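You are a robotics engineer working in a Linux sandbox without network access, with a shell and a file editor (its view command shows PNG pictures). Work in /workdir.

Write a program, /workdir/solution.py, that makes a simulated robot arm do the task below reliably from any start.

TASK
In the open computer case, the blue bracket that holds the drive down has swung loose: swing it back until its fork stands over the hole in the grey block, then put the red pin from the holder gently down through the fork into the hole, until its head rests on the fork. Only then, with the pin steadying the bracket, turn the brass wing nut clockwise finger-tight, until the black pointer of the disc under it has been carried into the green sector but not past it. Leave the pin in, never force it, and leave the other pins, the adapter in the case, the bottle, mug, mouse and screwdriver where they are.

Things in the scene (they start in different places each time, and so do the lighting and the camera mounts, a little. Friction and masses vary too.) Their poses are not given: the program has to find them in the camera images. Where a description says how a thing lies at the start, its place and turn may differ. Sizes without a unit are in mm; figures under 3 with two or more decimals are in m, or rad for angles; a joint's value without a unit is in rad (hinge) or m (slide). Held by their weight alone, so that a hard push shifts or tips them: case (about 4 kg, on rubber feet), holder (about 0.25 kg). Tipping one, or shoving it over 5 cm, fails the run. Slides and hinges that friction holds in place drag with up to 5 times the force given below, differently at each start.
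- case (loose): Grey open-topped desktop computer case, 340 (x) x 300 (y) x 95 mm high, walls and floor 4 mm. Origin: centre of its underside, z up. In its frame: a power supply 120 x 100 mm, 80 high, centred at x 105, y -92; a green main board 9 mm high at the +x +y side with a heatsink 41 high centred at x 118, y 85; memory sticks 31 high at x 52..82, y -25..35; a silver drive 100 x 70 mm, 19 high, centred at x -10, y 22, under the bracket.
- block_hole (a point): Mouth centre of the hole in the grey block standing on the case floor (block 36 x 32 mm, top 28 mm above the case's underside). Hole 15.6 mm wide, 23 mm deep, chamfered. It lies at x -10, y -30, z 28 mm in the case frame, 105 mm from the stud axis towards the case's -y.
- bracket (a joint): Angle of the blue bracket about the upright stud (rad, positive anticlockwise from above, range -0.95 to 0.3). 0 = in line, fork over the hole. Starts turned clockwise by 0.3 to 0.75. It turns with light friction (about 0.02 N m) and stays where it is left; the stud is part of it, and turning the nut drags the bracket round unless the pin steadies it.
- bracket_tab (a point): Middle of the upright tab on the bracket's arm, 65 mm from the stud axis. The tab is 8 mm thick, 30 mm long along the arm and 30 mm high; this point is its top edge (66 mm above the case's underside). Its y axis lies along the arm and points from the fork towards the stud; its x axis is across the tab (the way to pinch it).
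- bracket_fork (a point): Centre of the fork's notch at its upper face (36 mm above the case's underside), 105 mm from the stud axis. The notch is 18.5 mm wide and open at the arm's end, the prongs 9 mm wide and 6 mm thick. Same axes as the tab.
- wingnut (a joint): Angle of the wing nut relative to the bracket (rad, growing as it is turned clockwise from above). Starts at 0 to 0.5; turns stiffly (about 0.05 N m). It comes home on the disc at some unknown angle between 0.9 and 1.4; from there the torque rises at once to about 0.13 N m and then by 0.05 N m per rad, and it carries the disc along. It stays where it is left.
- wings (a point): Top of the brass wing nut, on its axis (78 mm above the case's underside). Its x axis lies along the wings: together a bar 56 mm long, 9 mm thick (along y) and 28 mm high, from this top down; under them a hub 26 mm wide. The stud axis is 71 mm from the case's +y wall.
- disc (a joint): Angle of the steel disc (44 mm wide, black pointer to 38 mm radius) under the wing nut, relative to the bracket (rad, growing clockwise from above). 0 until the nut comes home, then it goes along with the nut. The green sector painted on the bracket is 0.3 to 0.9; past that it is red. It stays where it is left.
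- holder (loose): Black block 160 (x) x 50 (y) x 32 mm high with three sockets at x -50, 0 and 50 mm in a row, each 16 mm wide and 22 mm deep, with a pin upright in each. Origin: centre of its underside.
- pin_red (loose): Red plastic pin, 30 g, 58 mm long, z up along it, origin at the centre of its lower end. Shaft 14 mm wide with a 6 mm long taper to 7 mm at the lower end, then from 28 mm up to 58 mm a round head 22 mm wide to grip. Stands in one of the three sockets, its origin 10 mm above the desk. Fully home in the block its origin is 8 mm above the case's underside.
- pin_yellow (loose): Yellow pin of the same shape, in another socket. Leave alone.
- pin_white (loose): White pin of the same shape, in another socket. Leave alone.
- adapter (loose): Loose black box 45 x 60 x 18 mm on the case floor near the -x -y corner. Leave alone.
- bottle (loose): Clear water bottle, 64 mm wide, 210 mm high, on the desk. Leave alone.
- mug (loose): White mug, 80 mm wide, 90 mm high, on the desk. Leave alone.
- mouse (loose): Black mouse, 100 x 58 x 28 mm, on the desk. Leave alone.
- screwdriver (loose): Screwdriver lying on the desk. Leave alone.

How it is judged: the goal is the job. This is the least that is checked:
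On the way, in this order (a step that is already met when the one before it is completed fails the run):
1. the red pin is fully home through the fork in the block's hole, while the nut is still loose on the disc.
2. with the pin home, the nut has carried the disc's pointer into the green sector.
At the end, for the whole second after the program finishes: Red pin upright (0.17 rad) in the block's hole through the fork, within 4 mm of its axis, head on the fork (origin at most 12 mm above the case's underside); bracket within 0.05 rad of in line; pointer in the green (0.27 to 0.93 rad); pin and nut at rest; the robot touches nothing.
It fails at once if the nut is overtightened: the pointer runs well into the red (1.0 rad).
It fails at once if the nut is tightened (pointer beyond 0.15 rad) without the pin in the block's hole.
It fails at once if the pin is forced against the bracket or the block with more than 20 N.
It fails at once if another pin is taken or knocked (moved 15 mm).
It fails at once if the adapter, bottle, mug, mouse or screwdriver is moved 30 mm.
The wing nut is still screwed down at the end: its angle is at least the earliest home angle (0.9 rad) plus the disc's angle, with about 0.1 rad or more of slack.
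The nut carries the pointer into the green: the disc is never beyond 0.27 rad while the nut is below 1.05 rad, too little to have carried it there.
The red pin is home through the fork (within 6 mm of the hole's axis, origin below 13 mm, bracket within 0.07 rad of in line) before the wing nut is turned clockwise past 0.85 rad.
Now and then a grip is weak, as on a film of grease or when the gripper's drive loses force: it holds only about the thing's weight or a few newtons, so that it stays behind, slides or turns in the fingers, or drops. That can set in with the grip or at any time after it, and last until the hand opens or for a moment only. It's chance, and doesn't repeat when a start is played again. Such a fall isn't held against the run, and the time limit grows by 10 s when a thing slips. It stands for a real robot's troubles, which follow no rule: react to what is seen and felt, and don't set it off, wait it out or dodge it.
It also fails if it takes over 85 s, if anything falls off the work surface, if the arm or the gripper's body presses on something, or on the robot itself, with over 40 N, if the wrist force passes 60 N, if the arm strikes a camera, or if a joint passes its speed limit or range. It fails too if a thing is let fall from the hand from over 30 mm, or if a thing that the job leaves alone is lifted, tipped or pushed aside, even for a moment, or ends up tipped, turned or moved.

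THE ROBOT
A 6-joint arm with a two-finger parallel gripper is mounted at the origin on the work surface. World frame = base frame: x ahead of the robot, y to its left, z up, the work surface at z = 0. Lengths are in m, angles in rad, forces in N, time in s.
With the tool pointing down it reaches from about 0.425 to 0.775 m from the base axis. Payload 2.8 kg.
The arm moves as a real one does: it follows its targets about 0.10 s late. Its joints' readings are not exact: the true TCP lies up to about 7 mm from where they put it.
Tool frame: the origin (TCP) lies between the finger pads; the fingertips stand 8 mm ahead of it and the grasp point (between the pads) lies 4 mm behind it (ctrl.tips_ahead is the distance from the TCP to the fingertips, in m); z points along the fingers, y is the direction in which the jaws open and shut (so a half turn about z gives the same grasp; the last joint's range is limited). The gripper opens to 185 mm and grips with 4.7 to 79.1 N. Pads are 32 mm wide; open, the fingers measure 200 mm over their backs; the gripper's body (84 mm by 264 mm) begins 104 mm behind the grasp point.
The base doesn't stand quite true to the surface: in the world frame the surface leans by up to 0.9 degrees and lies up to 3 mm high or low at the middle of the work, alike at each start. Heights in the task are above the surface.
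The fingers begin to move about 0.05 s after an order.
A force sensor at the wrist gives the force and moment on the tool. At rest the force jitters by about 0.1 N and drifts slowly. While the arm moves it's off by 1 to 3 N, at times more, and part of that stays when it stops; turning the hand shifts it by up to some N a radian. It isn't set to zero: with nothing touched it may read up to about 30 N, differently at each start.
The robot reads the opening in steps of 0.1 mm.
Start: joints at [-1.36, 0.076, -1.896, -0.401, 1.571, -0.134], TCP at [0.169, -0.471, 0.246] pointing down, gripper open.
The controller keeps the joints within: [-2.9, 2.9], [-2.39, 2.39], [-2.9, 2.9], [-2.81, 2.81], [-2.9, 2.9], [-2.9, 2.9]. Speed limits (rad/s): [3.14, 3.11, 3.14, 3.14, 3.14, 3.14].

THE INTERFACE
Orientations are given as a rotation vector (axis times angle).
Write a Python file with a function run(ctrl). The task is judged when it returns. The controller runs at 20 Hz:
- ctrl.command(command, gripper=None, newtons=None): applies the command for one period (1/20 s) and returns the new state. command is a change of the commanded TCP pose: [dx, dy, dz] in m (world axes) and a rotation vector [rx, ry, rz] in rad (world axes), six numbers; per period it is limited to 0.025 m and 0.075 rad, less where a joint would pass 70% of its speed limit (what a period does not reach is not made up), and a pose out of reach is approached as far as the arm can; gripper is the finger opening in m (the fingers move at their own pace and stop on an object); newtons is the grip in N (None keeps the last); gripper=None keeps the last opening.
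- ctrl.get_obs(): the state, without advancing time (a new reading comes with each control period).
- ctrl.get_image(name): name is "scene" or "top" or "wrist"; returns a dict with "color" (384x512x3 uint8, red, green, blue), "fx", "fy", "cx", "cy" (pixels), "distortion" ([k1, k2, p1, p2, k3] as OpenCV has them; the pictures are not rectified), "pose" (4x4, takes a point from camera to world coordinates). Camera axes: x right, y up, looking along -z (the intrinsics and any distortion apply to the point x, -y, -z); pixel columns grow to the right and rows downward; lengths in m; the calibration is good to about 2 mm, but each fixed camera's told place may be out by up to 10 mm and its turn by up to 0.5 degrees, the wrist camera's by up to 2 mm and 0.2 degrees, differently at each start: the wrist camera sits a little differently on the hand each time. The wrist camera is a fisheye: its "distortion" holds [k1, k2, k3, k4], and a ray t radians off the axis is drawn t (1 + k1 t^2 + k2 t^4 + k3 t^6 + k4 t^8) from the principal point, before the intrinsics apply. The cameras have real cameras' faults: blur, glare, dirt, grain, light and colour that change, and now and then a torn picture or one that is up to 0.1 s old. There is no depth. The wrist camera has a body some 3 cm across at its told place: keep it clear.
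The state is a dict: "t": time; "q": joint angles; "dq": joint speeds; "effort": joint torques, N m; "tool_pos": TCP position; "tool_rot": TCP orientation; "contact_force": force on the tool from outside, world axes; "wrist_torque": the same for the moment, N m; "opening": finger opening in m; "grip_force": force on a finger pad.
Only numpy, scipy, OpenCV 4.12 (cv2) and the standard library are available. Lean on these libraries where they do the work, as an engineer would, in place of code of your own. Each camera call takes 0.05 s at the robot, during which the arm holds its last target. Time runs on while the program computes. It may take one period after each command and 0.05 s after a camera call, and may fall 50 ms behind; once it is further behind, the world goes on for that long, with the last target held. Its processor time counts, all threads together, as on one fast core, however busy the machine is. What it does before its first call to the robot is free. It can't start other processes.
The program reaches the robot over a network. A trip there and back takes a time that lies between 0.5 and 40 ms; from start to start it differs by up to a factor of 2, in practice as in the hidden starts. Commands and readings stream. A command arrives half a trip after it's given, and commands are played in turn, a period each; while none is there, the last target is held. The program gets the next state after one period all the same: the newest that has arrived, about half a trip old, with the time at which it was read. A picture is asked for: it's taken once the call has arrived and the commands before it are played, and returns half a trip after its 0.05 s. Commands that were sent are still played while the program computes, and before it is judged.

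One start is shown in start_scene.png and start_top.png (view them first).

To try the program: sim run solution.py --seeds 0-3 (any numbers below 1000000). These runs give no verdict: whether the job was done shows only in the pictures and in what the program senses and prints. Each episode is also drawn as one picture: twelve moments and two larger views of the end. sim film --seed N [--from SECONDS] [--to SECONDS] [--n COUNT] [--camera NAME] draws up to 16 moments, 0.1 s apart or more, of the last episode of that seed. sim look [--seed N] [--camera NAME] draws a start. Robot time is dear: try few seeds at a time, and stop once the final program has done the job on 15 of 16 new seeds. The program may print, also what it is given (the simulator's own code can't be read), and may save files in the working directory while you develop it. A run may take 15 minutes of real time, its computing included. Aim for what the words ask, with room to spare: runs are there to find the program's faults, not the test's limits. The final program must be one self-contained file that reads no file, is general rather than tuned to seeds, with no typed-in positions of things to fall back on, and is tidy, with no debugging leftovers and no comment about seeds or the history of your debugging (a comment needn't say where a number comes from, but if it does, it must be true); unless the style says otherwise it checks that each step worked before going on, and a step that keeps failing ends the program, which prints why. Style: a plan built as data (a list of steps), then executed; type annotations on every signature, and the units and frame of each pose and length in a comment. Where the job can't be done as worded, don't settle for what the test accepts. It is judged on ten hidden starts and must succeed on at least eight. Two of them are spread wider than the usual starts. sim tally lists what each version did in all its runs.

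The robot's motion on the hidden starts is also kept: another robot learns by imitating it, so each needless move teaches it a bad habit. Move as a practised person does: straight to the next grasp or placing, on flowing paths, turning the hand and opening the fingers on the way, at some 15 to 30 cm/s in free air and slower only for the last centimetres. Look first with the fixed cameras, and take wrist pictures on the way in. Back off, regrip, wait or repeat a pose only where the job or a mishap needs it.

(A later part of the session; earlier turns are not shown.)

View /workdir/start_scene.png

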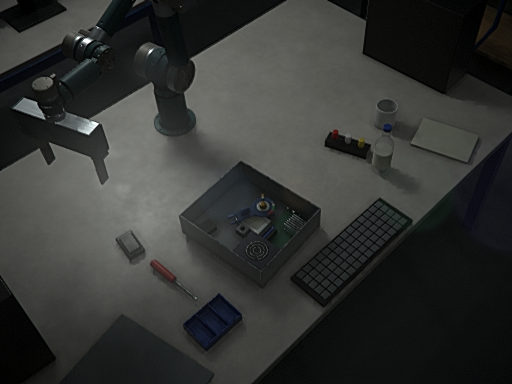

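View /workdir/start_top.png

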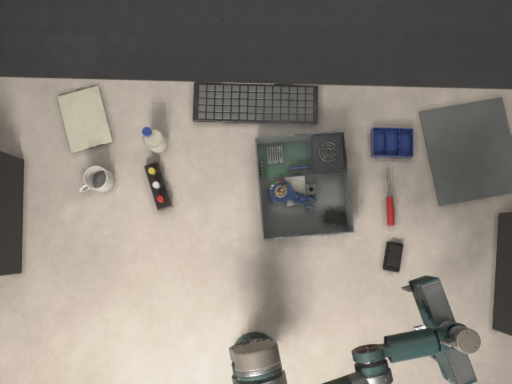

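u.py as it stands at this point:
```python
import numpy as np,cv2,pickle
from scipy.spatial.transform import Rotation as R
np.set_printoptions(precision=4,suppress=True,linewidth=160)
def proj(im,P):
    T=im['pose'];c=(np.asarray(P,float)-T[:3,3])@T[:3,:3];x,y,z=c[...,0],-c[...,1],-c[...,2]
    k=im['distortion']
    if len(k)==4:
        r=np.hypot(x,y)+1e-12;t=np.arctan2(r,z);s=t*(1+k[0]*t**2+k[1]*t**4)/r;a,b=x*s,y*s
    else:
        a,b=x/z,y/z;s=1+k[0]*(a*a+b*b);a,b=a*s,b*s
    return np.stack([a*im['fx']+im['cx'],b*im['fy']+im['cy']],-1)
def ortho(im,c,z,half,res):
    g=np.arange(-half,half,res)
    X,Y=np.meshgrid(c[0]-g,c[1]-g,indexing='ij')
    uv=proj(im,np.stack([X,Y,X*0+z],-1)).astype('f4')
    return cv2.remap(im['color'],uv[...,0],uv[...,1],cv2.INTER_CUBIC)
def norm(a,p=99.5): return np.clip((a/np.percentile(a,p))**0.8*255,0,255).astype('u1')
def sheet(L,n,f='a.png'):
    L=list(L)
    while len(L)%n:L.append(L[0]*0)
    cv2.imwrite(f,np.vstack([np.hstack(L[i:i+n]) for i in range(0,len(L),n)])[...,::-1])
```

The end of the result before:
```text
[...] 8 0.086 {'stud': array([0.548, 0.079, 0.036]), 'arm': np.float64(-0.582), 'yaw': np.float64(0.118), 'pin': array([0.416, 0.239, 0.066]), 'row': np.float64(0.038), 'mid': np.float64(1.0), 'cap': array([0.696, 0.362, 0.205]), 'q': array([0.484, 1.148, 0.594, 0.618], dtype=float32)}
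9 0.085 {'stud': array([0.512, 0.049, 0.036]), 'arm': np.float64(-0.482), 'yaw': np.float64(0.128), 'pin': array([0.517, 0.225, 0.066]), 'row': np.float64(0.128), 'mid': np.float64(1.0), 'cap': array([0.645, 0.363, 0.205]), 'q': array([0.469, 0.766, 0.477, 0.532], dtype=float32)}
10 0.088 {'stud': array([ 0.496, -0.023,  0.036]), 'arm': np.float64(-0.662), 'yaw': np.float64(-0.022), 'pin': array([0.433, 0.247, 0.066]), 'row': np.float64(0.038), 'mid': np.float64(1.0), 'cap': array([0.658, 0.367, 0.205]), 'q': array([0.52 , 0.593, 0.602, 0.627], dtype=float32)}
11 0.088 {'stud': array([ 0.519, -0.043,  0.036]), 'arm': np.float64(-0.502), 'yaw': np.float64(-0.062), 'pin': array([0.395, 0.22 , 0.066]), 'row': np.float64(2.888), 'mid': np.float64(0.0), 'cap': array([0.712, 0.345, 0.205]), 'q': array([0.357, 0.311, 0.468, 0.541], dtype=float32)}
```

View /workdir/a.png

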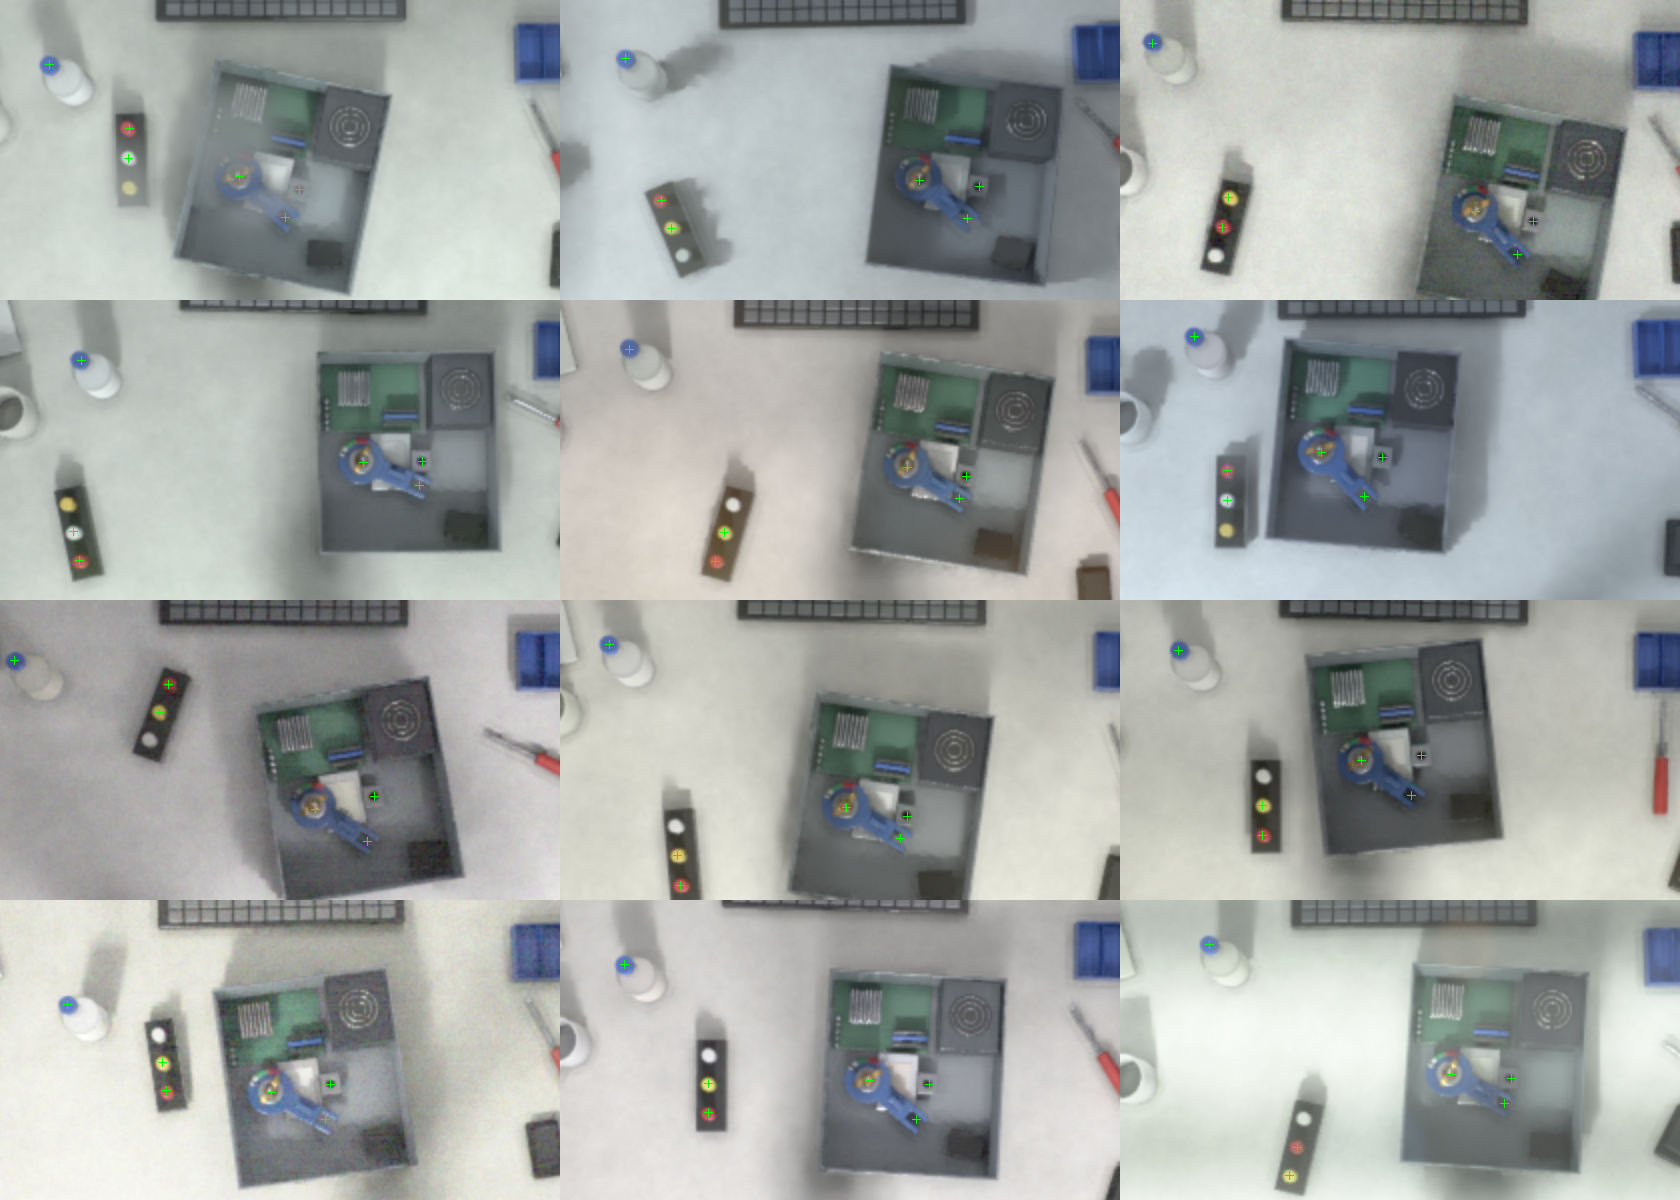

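```bash
cd /workdir; mkdir -p d1; (cat coarse.py; cat <<'E'
import pickle,time
def down(y): return R.from_euler('z',y)*R.from_euler('x',np.pi)
def run(ctrl):
    o=ctrl.get_obs();S=dict(p=o['tool_pos'].copy(),r=R.from_rotvec(o['tool_rot']));log=[];pics=[]
    def go(p,y,g=None,v=.25):
        p0,r0=S['p'],S['r'];w=(down(y)*r0.inv()).as_rotvec();p=np.array(p)
        n=int(max(np.linalg.norm(p-p0)/v*1.5,np.linalg.norm(w)*1.5,.4)*20)
        for i in range(1,n+6):
            s=min(i/n,1);s=s*s*(3-2*s);q=p0+s*(p-p0);r=R.from_rotvec(w*s)*r0
            o=ctrl.command(np.r_[q-S['p'],(r*S['r'].inv()).as_rotvec()],g);S.update(p=q,r=r);log.append(dict(o,cp=q,cr=r.as_rotvec()))
    def shot(): pics.append(dict(ctrl.get_image('wrist'),obs=ctrl.get_obs()))
    c=coarse(ctrl.get_image('top'))
    tab=place(c['stud'],c['arm'],[(0,-.065,0)])[0];hole=place(c['stud'],c['yaw'],[(0,-.105,0)])[0]
    go(tab+[0,0,.16],c['arm']-np.pi/2,.04);shot()
    go(tab+[0,0,.105],c['arm']-np.pi/2);shot()
    go(hole+[0,0,.105],c['yaw']-np.pi/2);shot()
    go([*c['stud'][:2],.13],c['yaw']-.3);shot()
    go([*c['pin'][:2],.15],0);shot()
    go([*c['pin'][:2],.105],0,0);go([*c['pin'][:2],.105],0,0);shot()
    k=time.time_ns()%10**9;print(k);pickle.dump(dict(c=c,log=log,pics=pics),open('/workdir/d1/%d.pkl'%k,'wb'))
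E
) > p1.py; sim run p1.py --seeds 0-3 > o.txt; cat o.txt;  python3 - <<'E'
import re,os
from u import *
t=open('o.txt').read()
for s,k in re.findall(r'seed (\d+):.*?printed:\s+(\d+)',t,re.S): os.rename(f'd1/{k}.pkl',f'd1/s{s}.pkl')
d=pickle.load(open('d1/s3.pkl','rb'))
sheet([cv2.resize(norm(p['color'][60:260,130:390]),None,fx=3,fy=3,interpolation=cv2.INTER_CUBIC) for p in d['pics']],2)
for o in d['log'][::4]:print(round(o['t'],2),(o['tool_pos']-o['cp'])*1e3,(R.from_rotvec(o['tool_rot'])*R.from_rotvec(o['cr']).inv()).as_rotvec(),o['contact_force'].round(1),o['wrist_torque'].round(3),round(o['opening'],4),round(o['grip_force'],1))
E
```

View /workdir/a.png

```text
seed 0: ran (12.32 s)
  peaks (forces smoothed over 0.04 s; joint_speed as a share of its limit): {'wrist_N': 2.51, 'joint_speed': 0.38}
  printed:
    10038698
seed 1: ran (12.86 s)
  peaks (forces smoothed over 0.04 s; joint_speed as a share of its limit): {'wrist_N': 2.51, 'joint_speed': 0.36}
  printed:
    145266075
seed 2: ran (12.67 s)
  peaks (forces smoothed over 0.04 s; joint_speed as a share of its limit): {'wrist_N': 2.53, 'joint_speed': 0.39}
  printed:
    49805109
seed 3: ran (13.12 s)
  peaks (forces smoothed over 0.04 s; joint_speed as a share of its limit): {'wrist_N': 2.49, 'joint_speed': 0.36}
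  printed:
    557876055
seed 0 drawn, picture: /workdir/pics/film_17_0.png
seed 1 drawn, picture: /workdir/pics/film_17_1.png
seed 2 drawn, picture: /workdir/pics/film_17_2.png
seed 3 drawn, picture: /workdir/pics/film_17_3.png
4 run
0.12 [-0.3253 -0.2936  0.0864] [-0.      0.      0.0007] [ 6.2 -0.   0.6] [-0.008 -0.083  0.06 ] 0.1846 0.0
0.32 [-5.9401 -6.4444  3.0912] [-0.0025 -0.0005  0.0083] [ 5.6 -0.3  0.1] [-0.035 -0.035  0.055] 0.1596 0.0
0.52 [-10.1193 -10.4977   4.4346] [-0.0036 -0.0008  0.0183] [ 5.6 -1.   0.1] [ 0.    -0.044  0.065] 0.1222 0.0
0.72 [-13.7539 -13.8516   5.3201] [-0.0034 -0.0008  0.0269] [ 5.9 -0.1  0.1] [-0.014 -0.062  0.058] 0.0846 0.0
0.92 [-16.6989 -16.621    6.1398] [-0.0034 -0.0009  0.0333] [ 6.1  0.1 -0. ] [-0.02  -0.056  0.056] 0.0472 0.0
1.12 [-18.7836 -18.6      6.7401] [-0.0034 -0.0011  0.0379] [ 7.1 -0.3 -0.3] [-0.016 -0.056  0.053] 0.0401 0.0
1.32 [-20.0213 -19.7626   7.7705] [-0.0044 -0.002   0.0408] [ 6.2 -0.7  0.3] [-0.018 -0.07   0.043] 0.0401 0.0
1.52 [-20.167  -20.3806   9.9461] [-0.0077 -0.0049  0.0421] [ 6.1 -1.3 -0.2] [-0.011 -0.066  0.047] 0.0399 0.0
1.72 [-19.6952 -19.8717   9.7238] [-0.0066 -0.0053  0.0417] [ 7.3 -1.   1.4] [-0.007 -0.073  0.043] 0.0399 0.0
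1.92 [-20.7833 -16.4614   6.1537] [-0.0006 -0.0001  0.0395] [ 6.9 -1.3 -1. ] [ 0.003 -0.055  0.052] 0.0399 0.0
2.12 [-18.9105 -14.5363   5.5282] [-0.0001  0.0004  0.0356] [ 6.3 -1.3  0.7] [-0.004 -0.067  0.06 ] 0.0399 0.0
2.32 [-16.075  -11.8768   4.7807] [0.0003 0.0007 0.0299] [ 7.4 -1.4 -0. ] [-0.006 -0.091  0.054] 0.0399 0.0
2.52 [-12.3087  -8.4413   3.8381] [0.0005 0.001  0.0224] [ 6.5 -1.1  0.5] [-0.008 -0.095  0.057] 0.0399 0.0
2.72 [-7.6266 -4.2172  2.683 ] [0.0005 0.0011 0.0132] [ 7.2 -0.8 -0.1] [ 0.004 -0.096  0.059] 0.0399 0.0
2.92 [-1.3449 -0.4337  1.3108] [-0.0008  0.0007  0.0025] [ 7.  -0.9 -0.1] [ 0.005 -0.107  0.049] 0.0399 0.0
3.12 [-0.2491 -0.27    0.9219] [-0.0014  0.0009 -0.    ] [ 6.9 -1.3  0.1] [-0.022 -0.076  0.066] 0.0399 0.0
3.39 [ 4.6127 -2.5339 26.13  ] [-0.0076 -0.0123 -0.0001] [ 7.  -2.1  3.2] [-0.037 -0.117  0.063] 0.0399 0.0
3.59 [ 3.0627 -1.8234 15.4345] [-0.0044 -0.0053 -0.0001] [ 6.6 -1.1 -0.5] [-0.006 -0.05   0.053] 0.0399 0.0
3.79 [ 1.5398 -1.1293  1.065 ] [-0.0021 -0.0002 -0.0001] [ 6.9 -1.1  0.5] [-0.031 -0.07   0.058] 0.0399 0.0
4.07 [-3.7222  6.0695  0.4545] [-0.0017  0.0007 -0.0559] [ 6.7 -1.3  0.3] [-0.004 -0.048  0.054] 0.0399 0.0
4.27 [-8.0285 15.116   2.2985] [-0.0034 -0.0035 -0.1111] [ 7.2 -0.7  0. ] [ 0.018 -0.051  0.063] 0.0399 0.0
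4.47 [-4.4009 10.036   2.2413] [-0.0039 -0.0041 -0.0704] [ 7.1 -0.8  0.7] [-0.064 -0.088  0.052] 0.0399 0.0
4.67 [0.6274 2.0096 1.9832] [-0.0039 -0.0036 -0.0015] [ 6.6 -0.4  0.2] [-0.018 -0.067  0.053] 0.0399 0.0
4.94 [ 0.2435 -0.3929  1.044 ] [-0.0025 -0.0009 -0.0088] [ 6.2 -0.5  0.1] [-0.028 -0.063  0.062] 0.0399 0.0
5.14 [ 0.4355 -6.4841 -0.6476] [-0.0021 -0.0001 -0.0508] [ 6.4 -1.   0.3] [-0.072 -0.052  0.057] 0.0399 0.0
5.34 [  1.7622 -11.0487  -1.0622] [-0.0029 -0.0019 -0.0843] [ 6.3 -0.7  0.1] [-0.03  -0.073  0.049] 0.0399 0.0
5.54 [  1.8422 -12.7524  -1.4943] [-0.0028 -0.002  -0.1057] [ 6.7 -0.4 -0.6] [-0.017 -0.066  0.06 ] 0.0399 0.0
5.74 [  2.0119 -13.624   -1.6324] [-0.0028 -0.0023 -0.1169] [5.7 0.3 0.5] [-0.007 -0.064  0.04 ] 0.0401 0.0
5.94 [  2.1243 -13.6631  -1.5759] [-0.0029 -0.0027 -0.1179] [6.  0.5 0.2] [ 0.003 -0.072  0.035] 0.0401 0.0
6.14 [  2.1837 -12.8528  -1.3178] [-0.0029 -0.003  -0.1087] [ 5.3 -0.4  0.4] [-0.01  -0.071  0.035] 0.0401 0.0
6.34 [  2.1781 -11.2176  -0.865 ] [-0.0029 -0.0032 -0.0895] [ 4.8  0.4 -0.3] [ 0.022 -0.061  0.041] 0.0401 0.0
6.54 [ 2.11   -8.7289 -0.2208] [-0.0029 -0.0033 -0.06  ] [4.6 0.3 0.2] [ 0.025 -0.071  0.022] 0.0401 0.0
6.74 [ 1.7876 -5.1779  0.5561] [-0.0029 -0.0031 -0.0202] [4.7 0.3 0.3] [ 0.013 -0.054  0.011] 0.0399 0.0
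6.94 [ 0.5205 -2.1814  0.7077] [-0.0025 -0.0017 -0.0023] [4.3 0.2 0.1] [ 0.012 -0.047  0.012] 0.0399 0.0
7.22 [ 1.2508 -3.8731  0.6215] [-0.0015 -0.0015 -0.0014] [ 5.  -0.2  0. ] [-0.021 -0.065  0.026] 0.0399 0.0
7.42 [ 2.2336 -9.3651 -0.7118] [ 0.0004  0.0031 -0.0033] [ 4.5 -0.1 -0.6] [-0.028 -0.056  0.005] 0.0399 0.0
7.62 [  4.8904 -14.4216  -0.1867] [-0.0003  0.0001 -0.0065] [ 4.6 -0.  -0. ] [-0.016 -0.069  0.028] 0.0399 0.0
7.82 [  6.7662 -18.5644  -0.082 ] [-0.0006 -0.0011 -0.0089] [ 4.4 -0.7  0.7] [-0.017 -0.069  0.022] 0.0399 0.0
8.02 [  8.0807 -21.8735  -0.1485] [-0.0005 -0.0014 -0.0106] [ 4.3 -0.5  0.9] [-0.025 -0.07   0.02 ] 0.0399 0.0
8.22 [  8.934  -24.3691  -0.2346] [-0.0004 -0.0014 -0.0119] [ 3.9  0.  -0.1] [-0.004 -0.052  0.022] 0.0399 0.0
8.42 [  9.4262 -25.9586  -0.2805] [-0.0003 -0.0015 -0.0127] [ 4.2 -0.5 -0.1] [ 0.004 -0.054  0.018] 0.0399 0.0
8.62 [ 10.0151 -26.5842   0.0685] [ 0.0001 -0.0032 -0.0129] [ 4.2 -0.1  0.4] [-0.01  -0.049  0.009] 0.0399 0.0
8.82 [ 10.8358 -26.0698   0.9565] [ 0.0014 -0.0075 -0.0126] [4.6 0.2 0.1] [ 0.004 -0.059  0.017] 0.0399 0.0
9.02 [  6.9602 -25.8506  -0.9926] [ 0.0003 -0.0019 -0.0118] [ 4.5  0.3 -0.6] [-0.01  -0.023  0.012] 0.0399 0.0
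9.22 [  6.776  -23.6202   0.9949] [ 0.0023 -0.0057 -0.0104] [4.2 0.5 0.6] [-0.011 -0.039  0.013] 0.0399 0.0
9.42 [  5.4861 -20.7126   1.0278] [ 0.0026 -0.0051 -0.0086] [3.5 0.5 0.6] [ 0.01  -0.047  0.013] 0.0399 0.0
9.62 [  3.9354 -16.7882   1.216 ] [ 0.0029 -0.0048 -0.0064] [4.  0.1 0.6] [ 0.004 -0.036  0.01 ] 0.0399 0.0
9.82 [  2.7259 -11.6352   1.174 ] [ 0.0022 -0.0034 -0.0042] [4.3 0.4 0.4] [ 0.019 -0.04   0.01 ] 0.0399 0.0
10.02 [ 1.5225 -5.5646  0.77  ] [ 0.0012 -0.0019 -0.002 ] [4.1 0.8 0. ] [ 0.028 -0.038  0.013] 0.0399 0.0
10.22 [-0.1044 -0.4256  0.7941] [ 0.0008 -0.0014  0.0002] [4.1 0.1 0.1] [ 0.021 -0.038  0.006] 0.0399 0.0
10.49 [-0.096  -0.4851  2.6575] [ 0.     -0.0015 -0.0001] [ 3.8 -0.3  0.3] [-0.022 -0.046  0.   ] 0.0399 0.0
10.69 [ 3.2064  2.1741 23.5359] [ 0.0062 -0.0093 -0.0001] [4.5 0.3 2.2] [ 0.008 -0.083  0.008] 0.0151 0.0
10.89 [0.7306 0.119  5.133 ] [-0.0016  0.0001 -0.0001] [ 4.   0.1 -2. ] [-0.022 -0.024  0.001] 0.0005 0.0
11.09 [0.8932 0.2586 0.7382] [-0.0003 -0.0014 -0.0001] [4.4 0.1 0.2] [-0.01  -0.059 -0.002] 0.0005 0.0
11.29 [ 0.2884 -0.3962  0.0723] [-0.0013 -0.0009 -0.0001] [ 3.9  0.1 -0.1] [-0.004 -0.041  0.004] 0.0005 0.0
11.49 [ 0.1774 -0.4909  0.4532] [-0.0008 -0.0015 -0.0001] [ 3.9  0.1 -0.1] [ 0.005 -0.047  0.002] 0.0005 0.0
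11.69 [ 0.165  -0.5011  0.7291] [-0.0005 -0.0019 -0.0001] [ 4.   0.2 -0.1] [-0.009 -0.044  0.011] 0.0005 0.0
```

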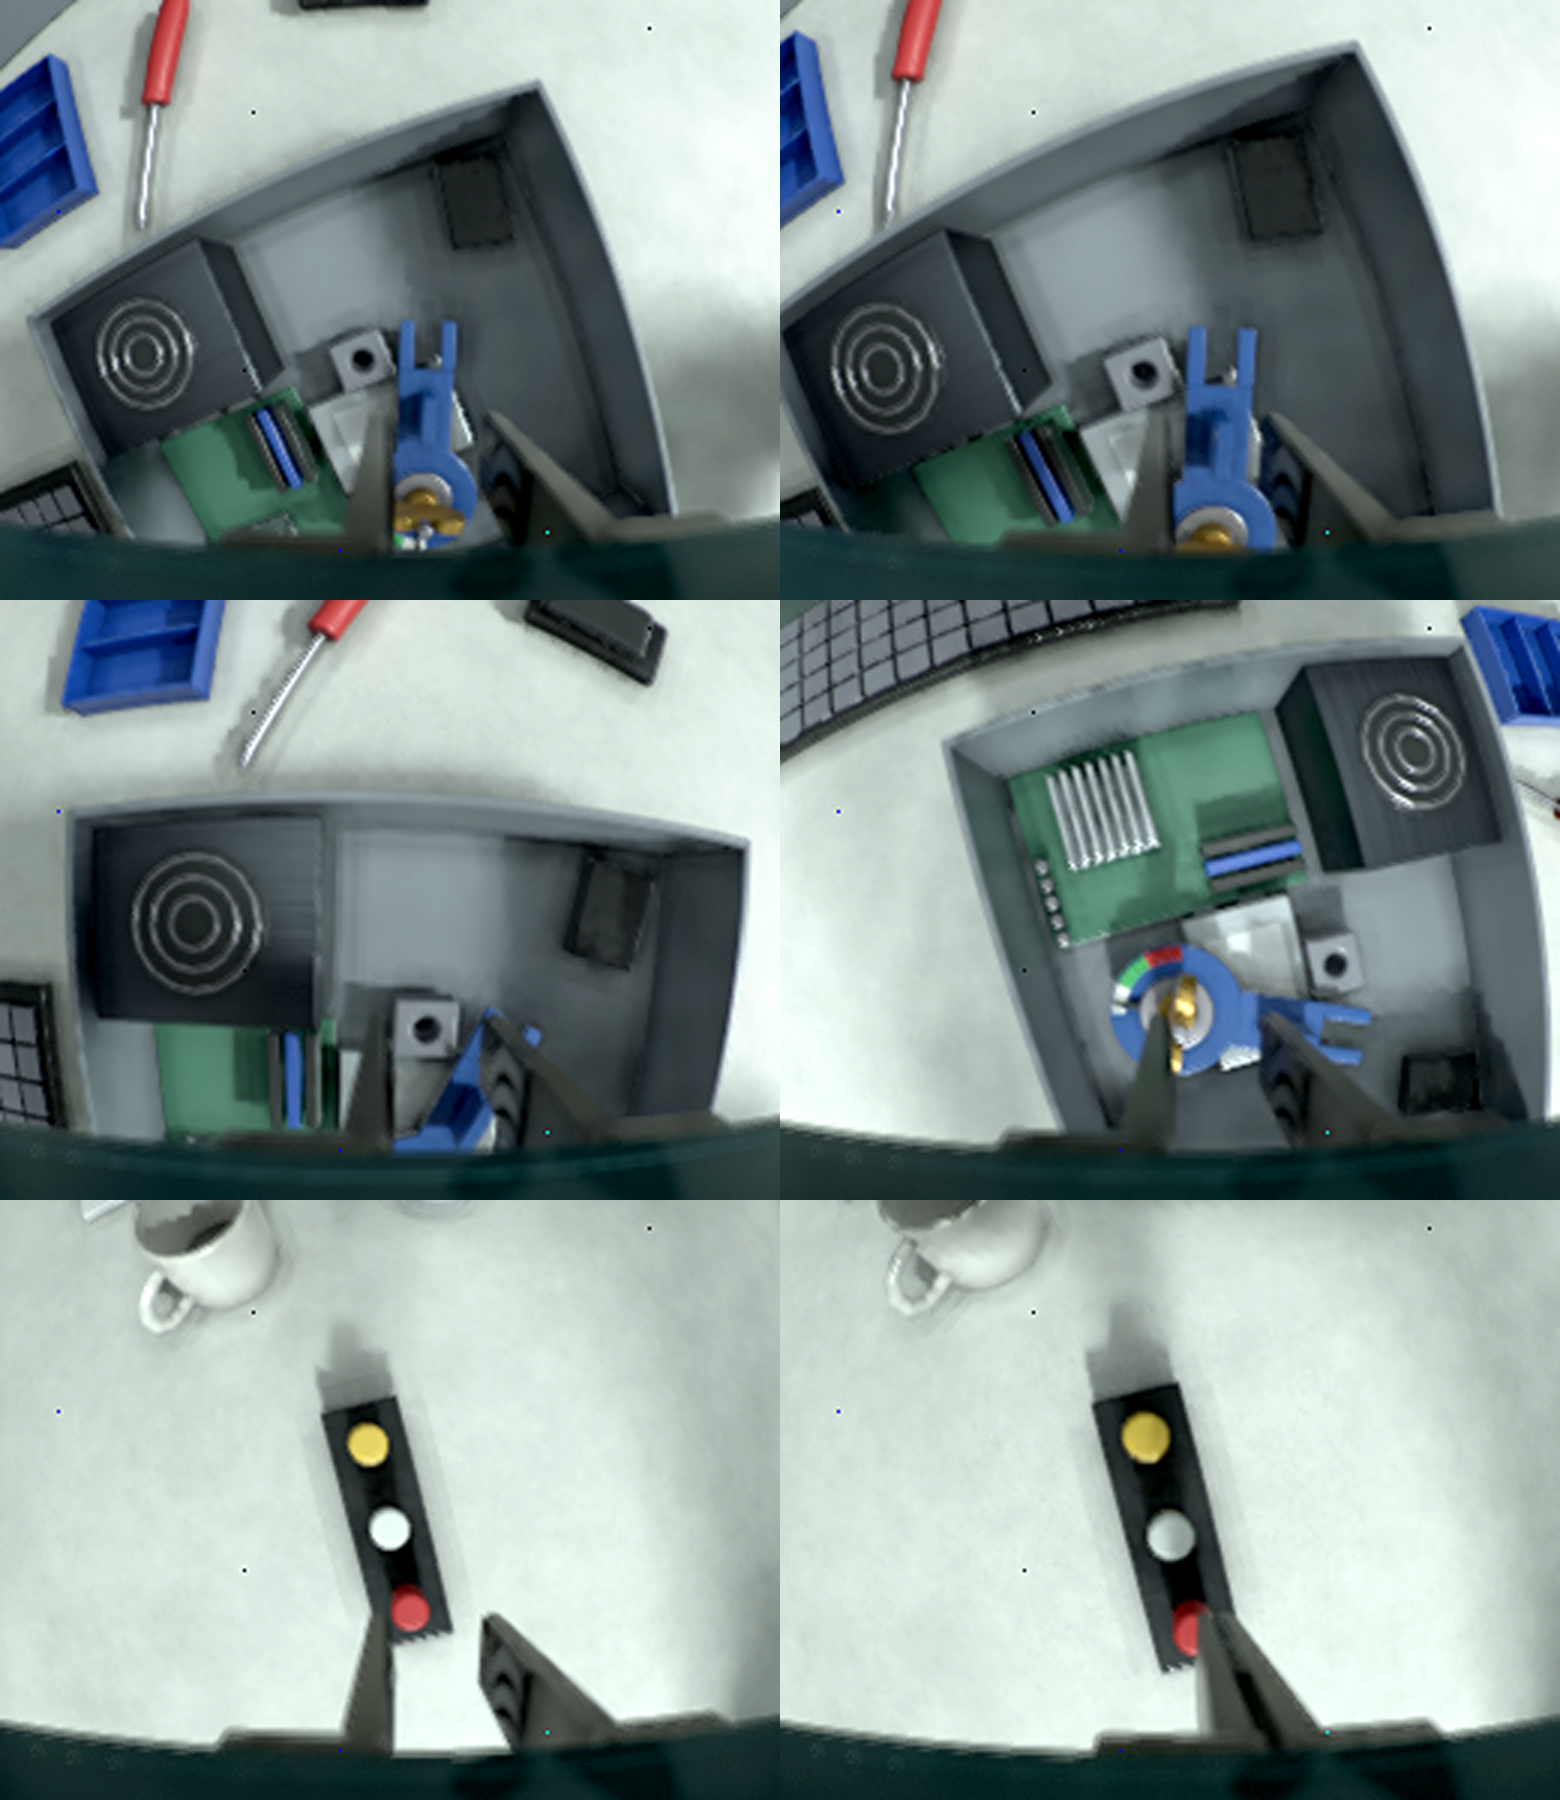

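```bash
cd /workdir; python3 - <<'E'
from u import *
L=[]
for s in range(4):
    d=pickle.load(open(f'd1/s{s}.pkl','rb'));c=d['c']['stud']
    for i in (0,3):
        a=norm(ortho(d['pics'][i],(c[0]-.01,c[1]-.04),.036,.1,.00025))[150:650].copy()
        a[::40,::40]=255;a[1::40,::40]=0
        L.append(a)
sheet(L,2)
E
```

View /workdir/a.png

View /workdir/pics/film_17_0.png

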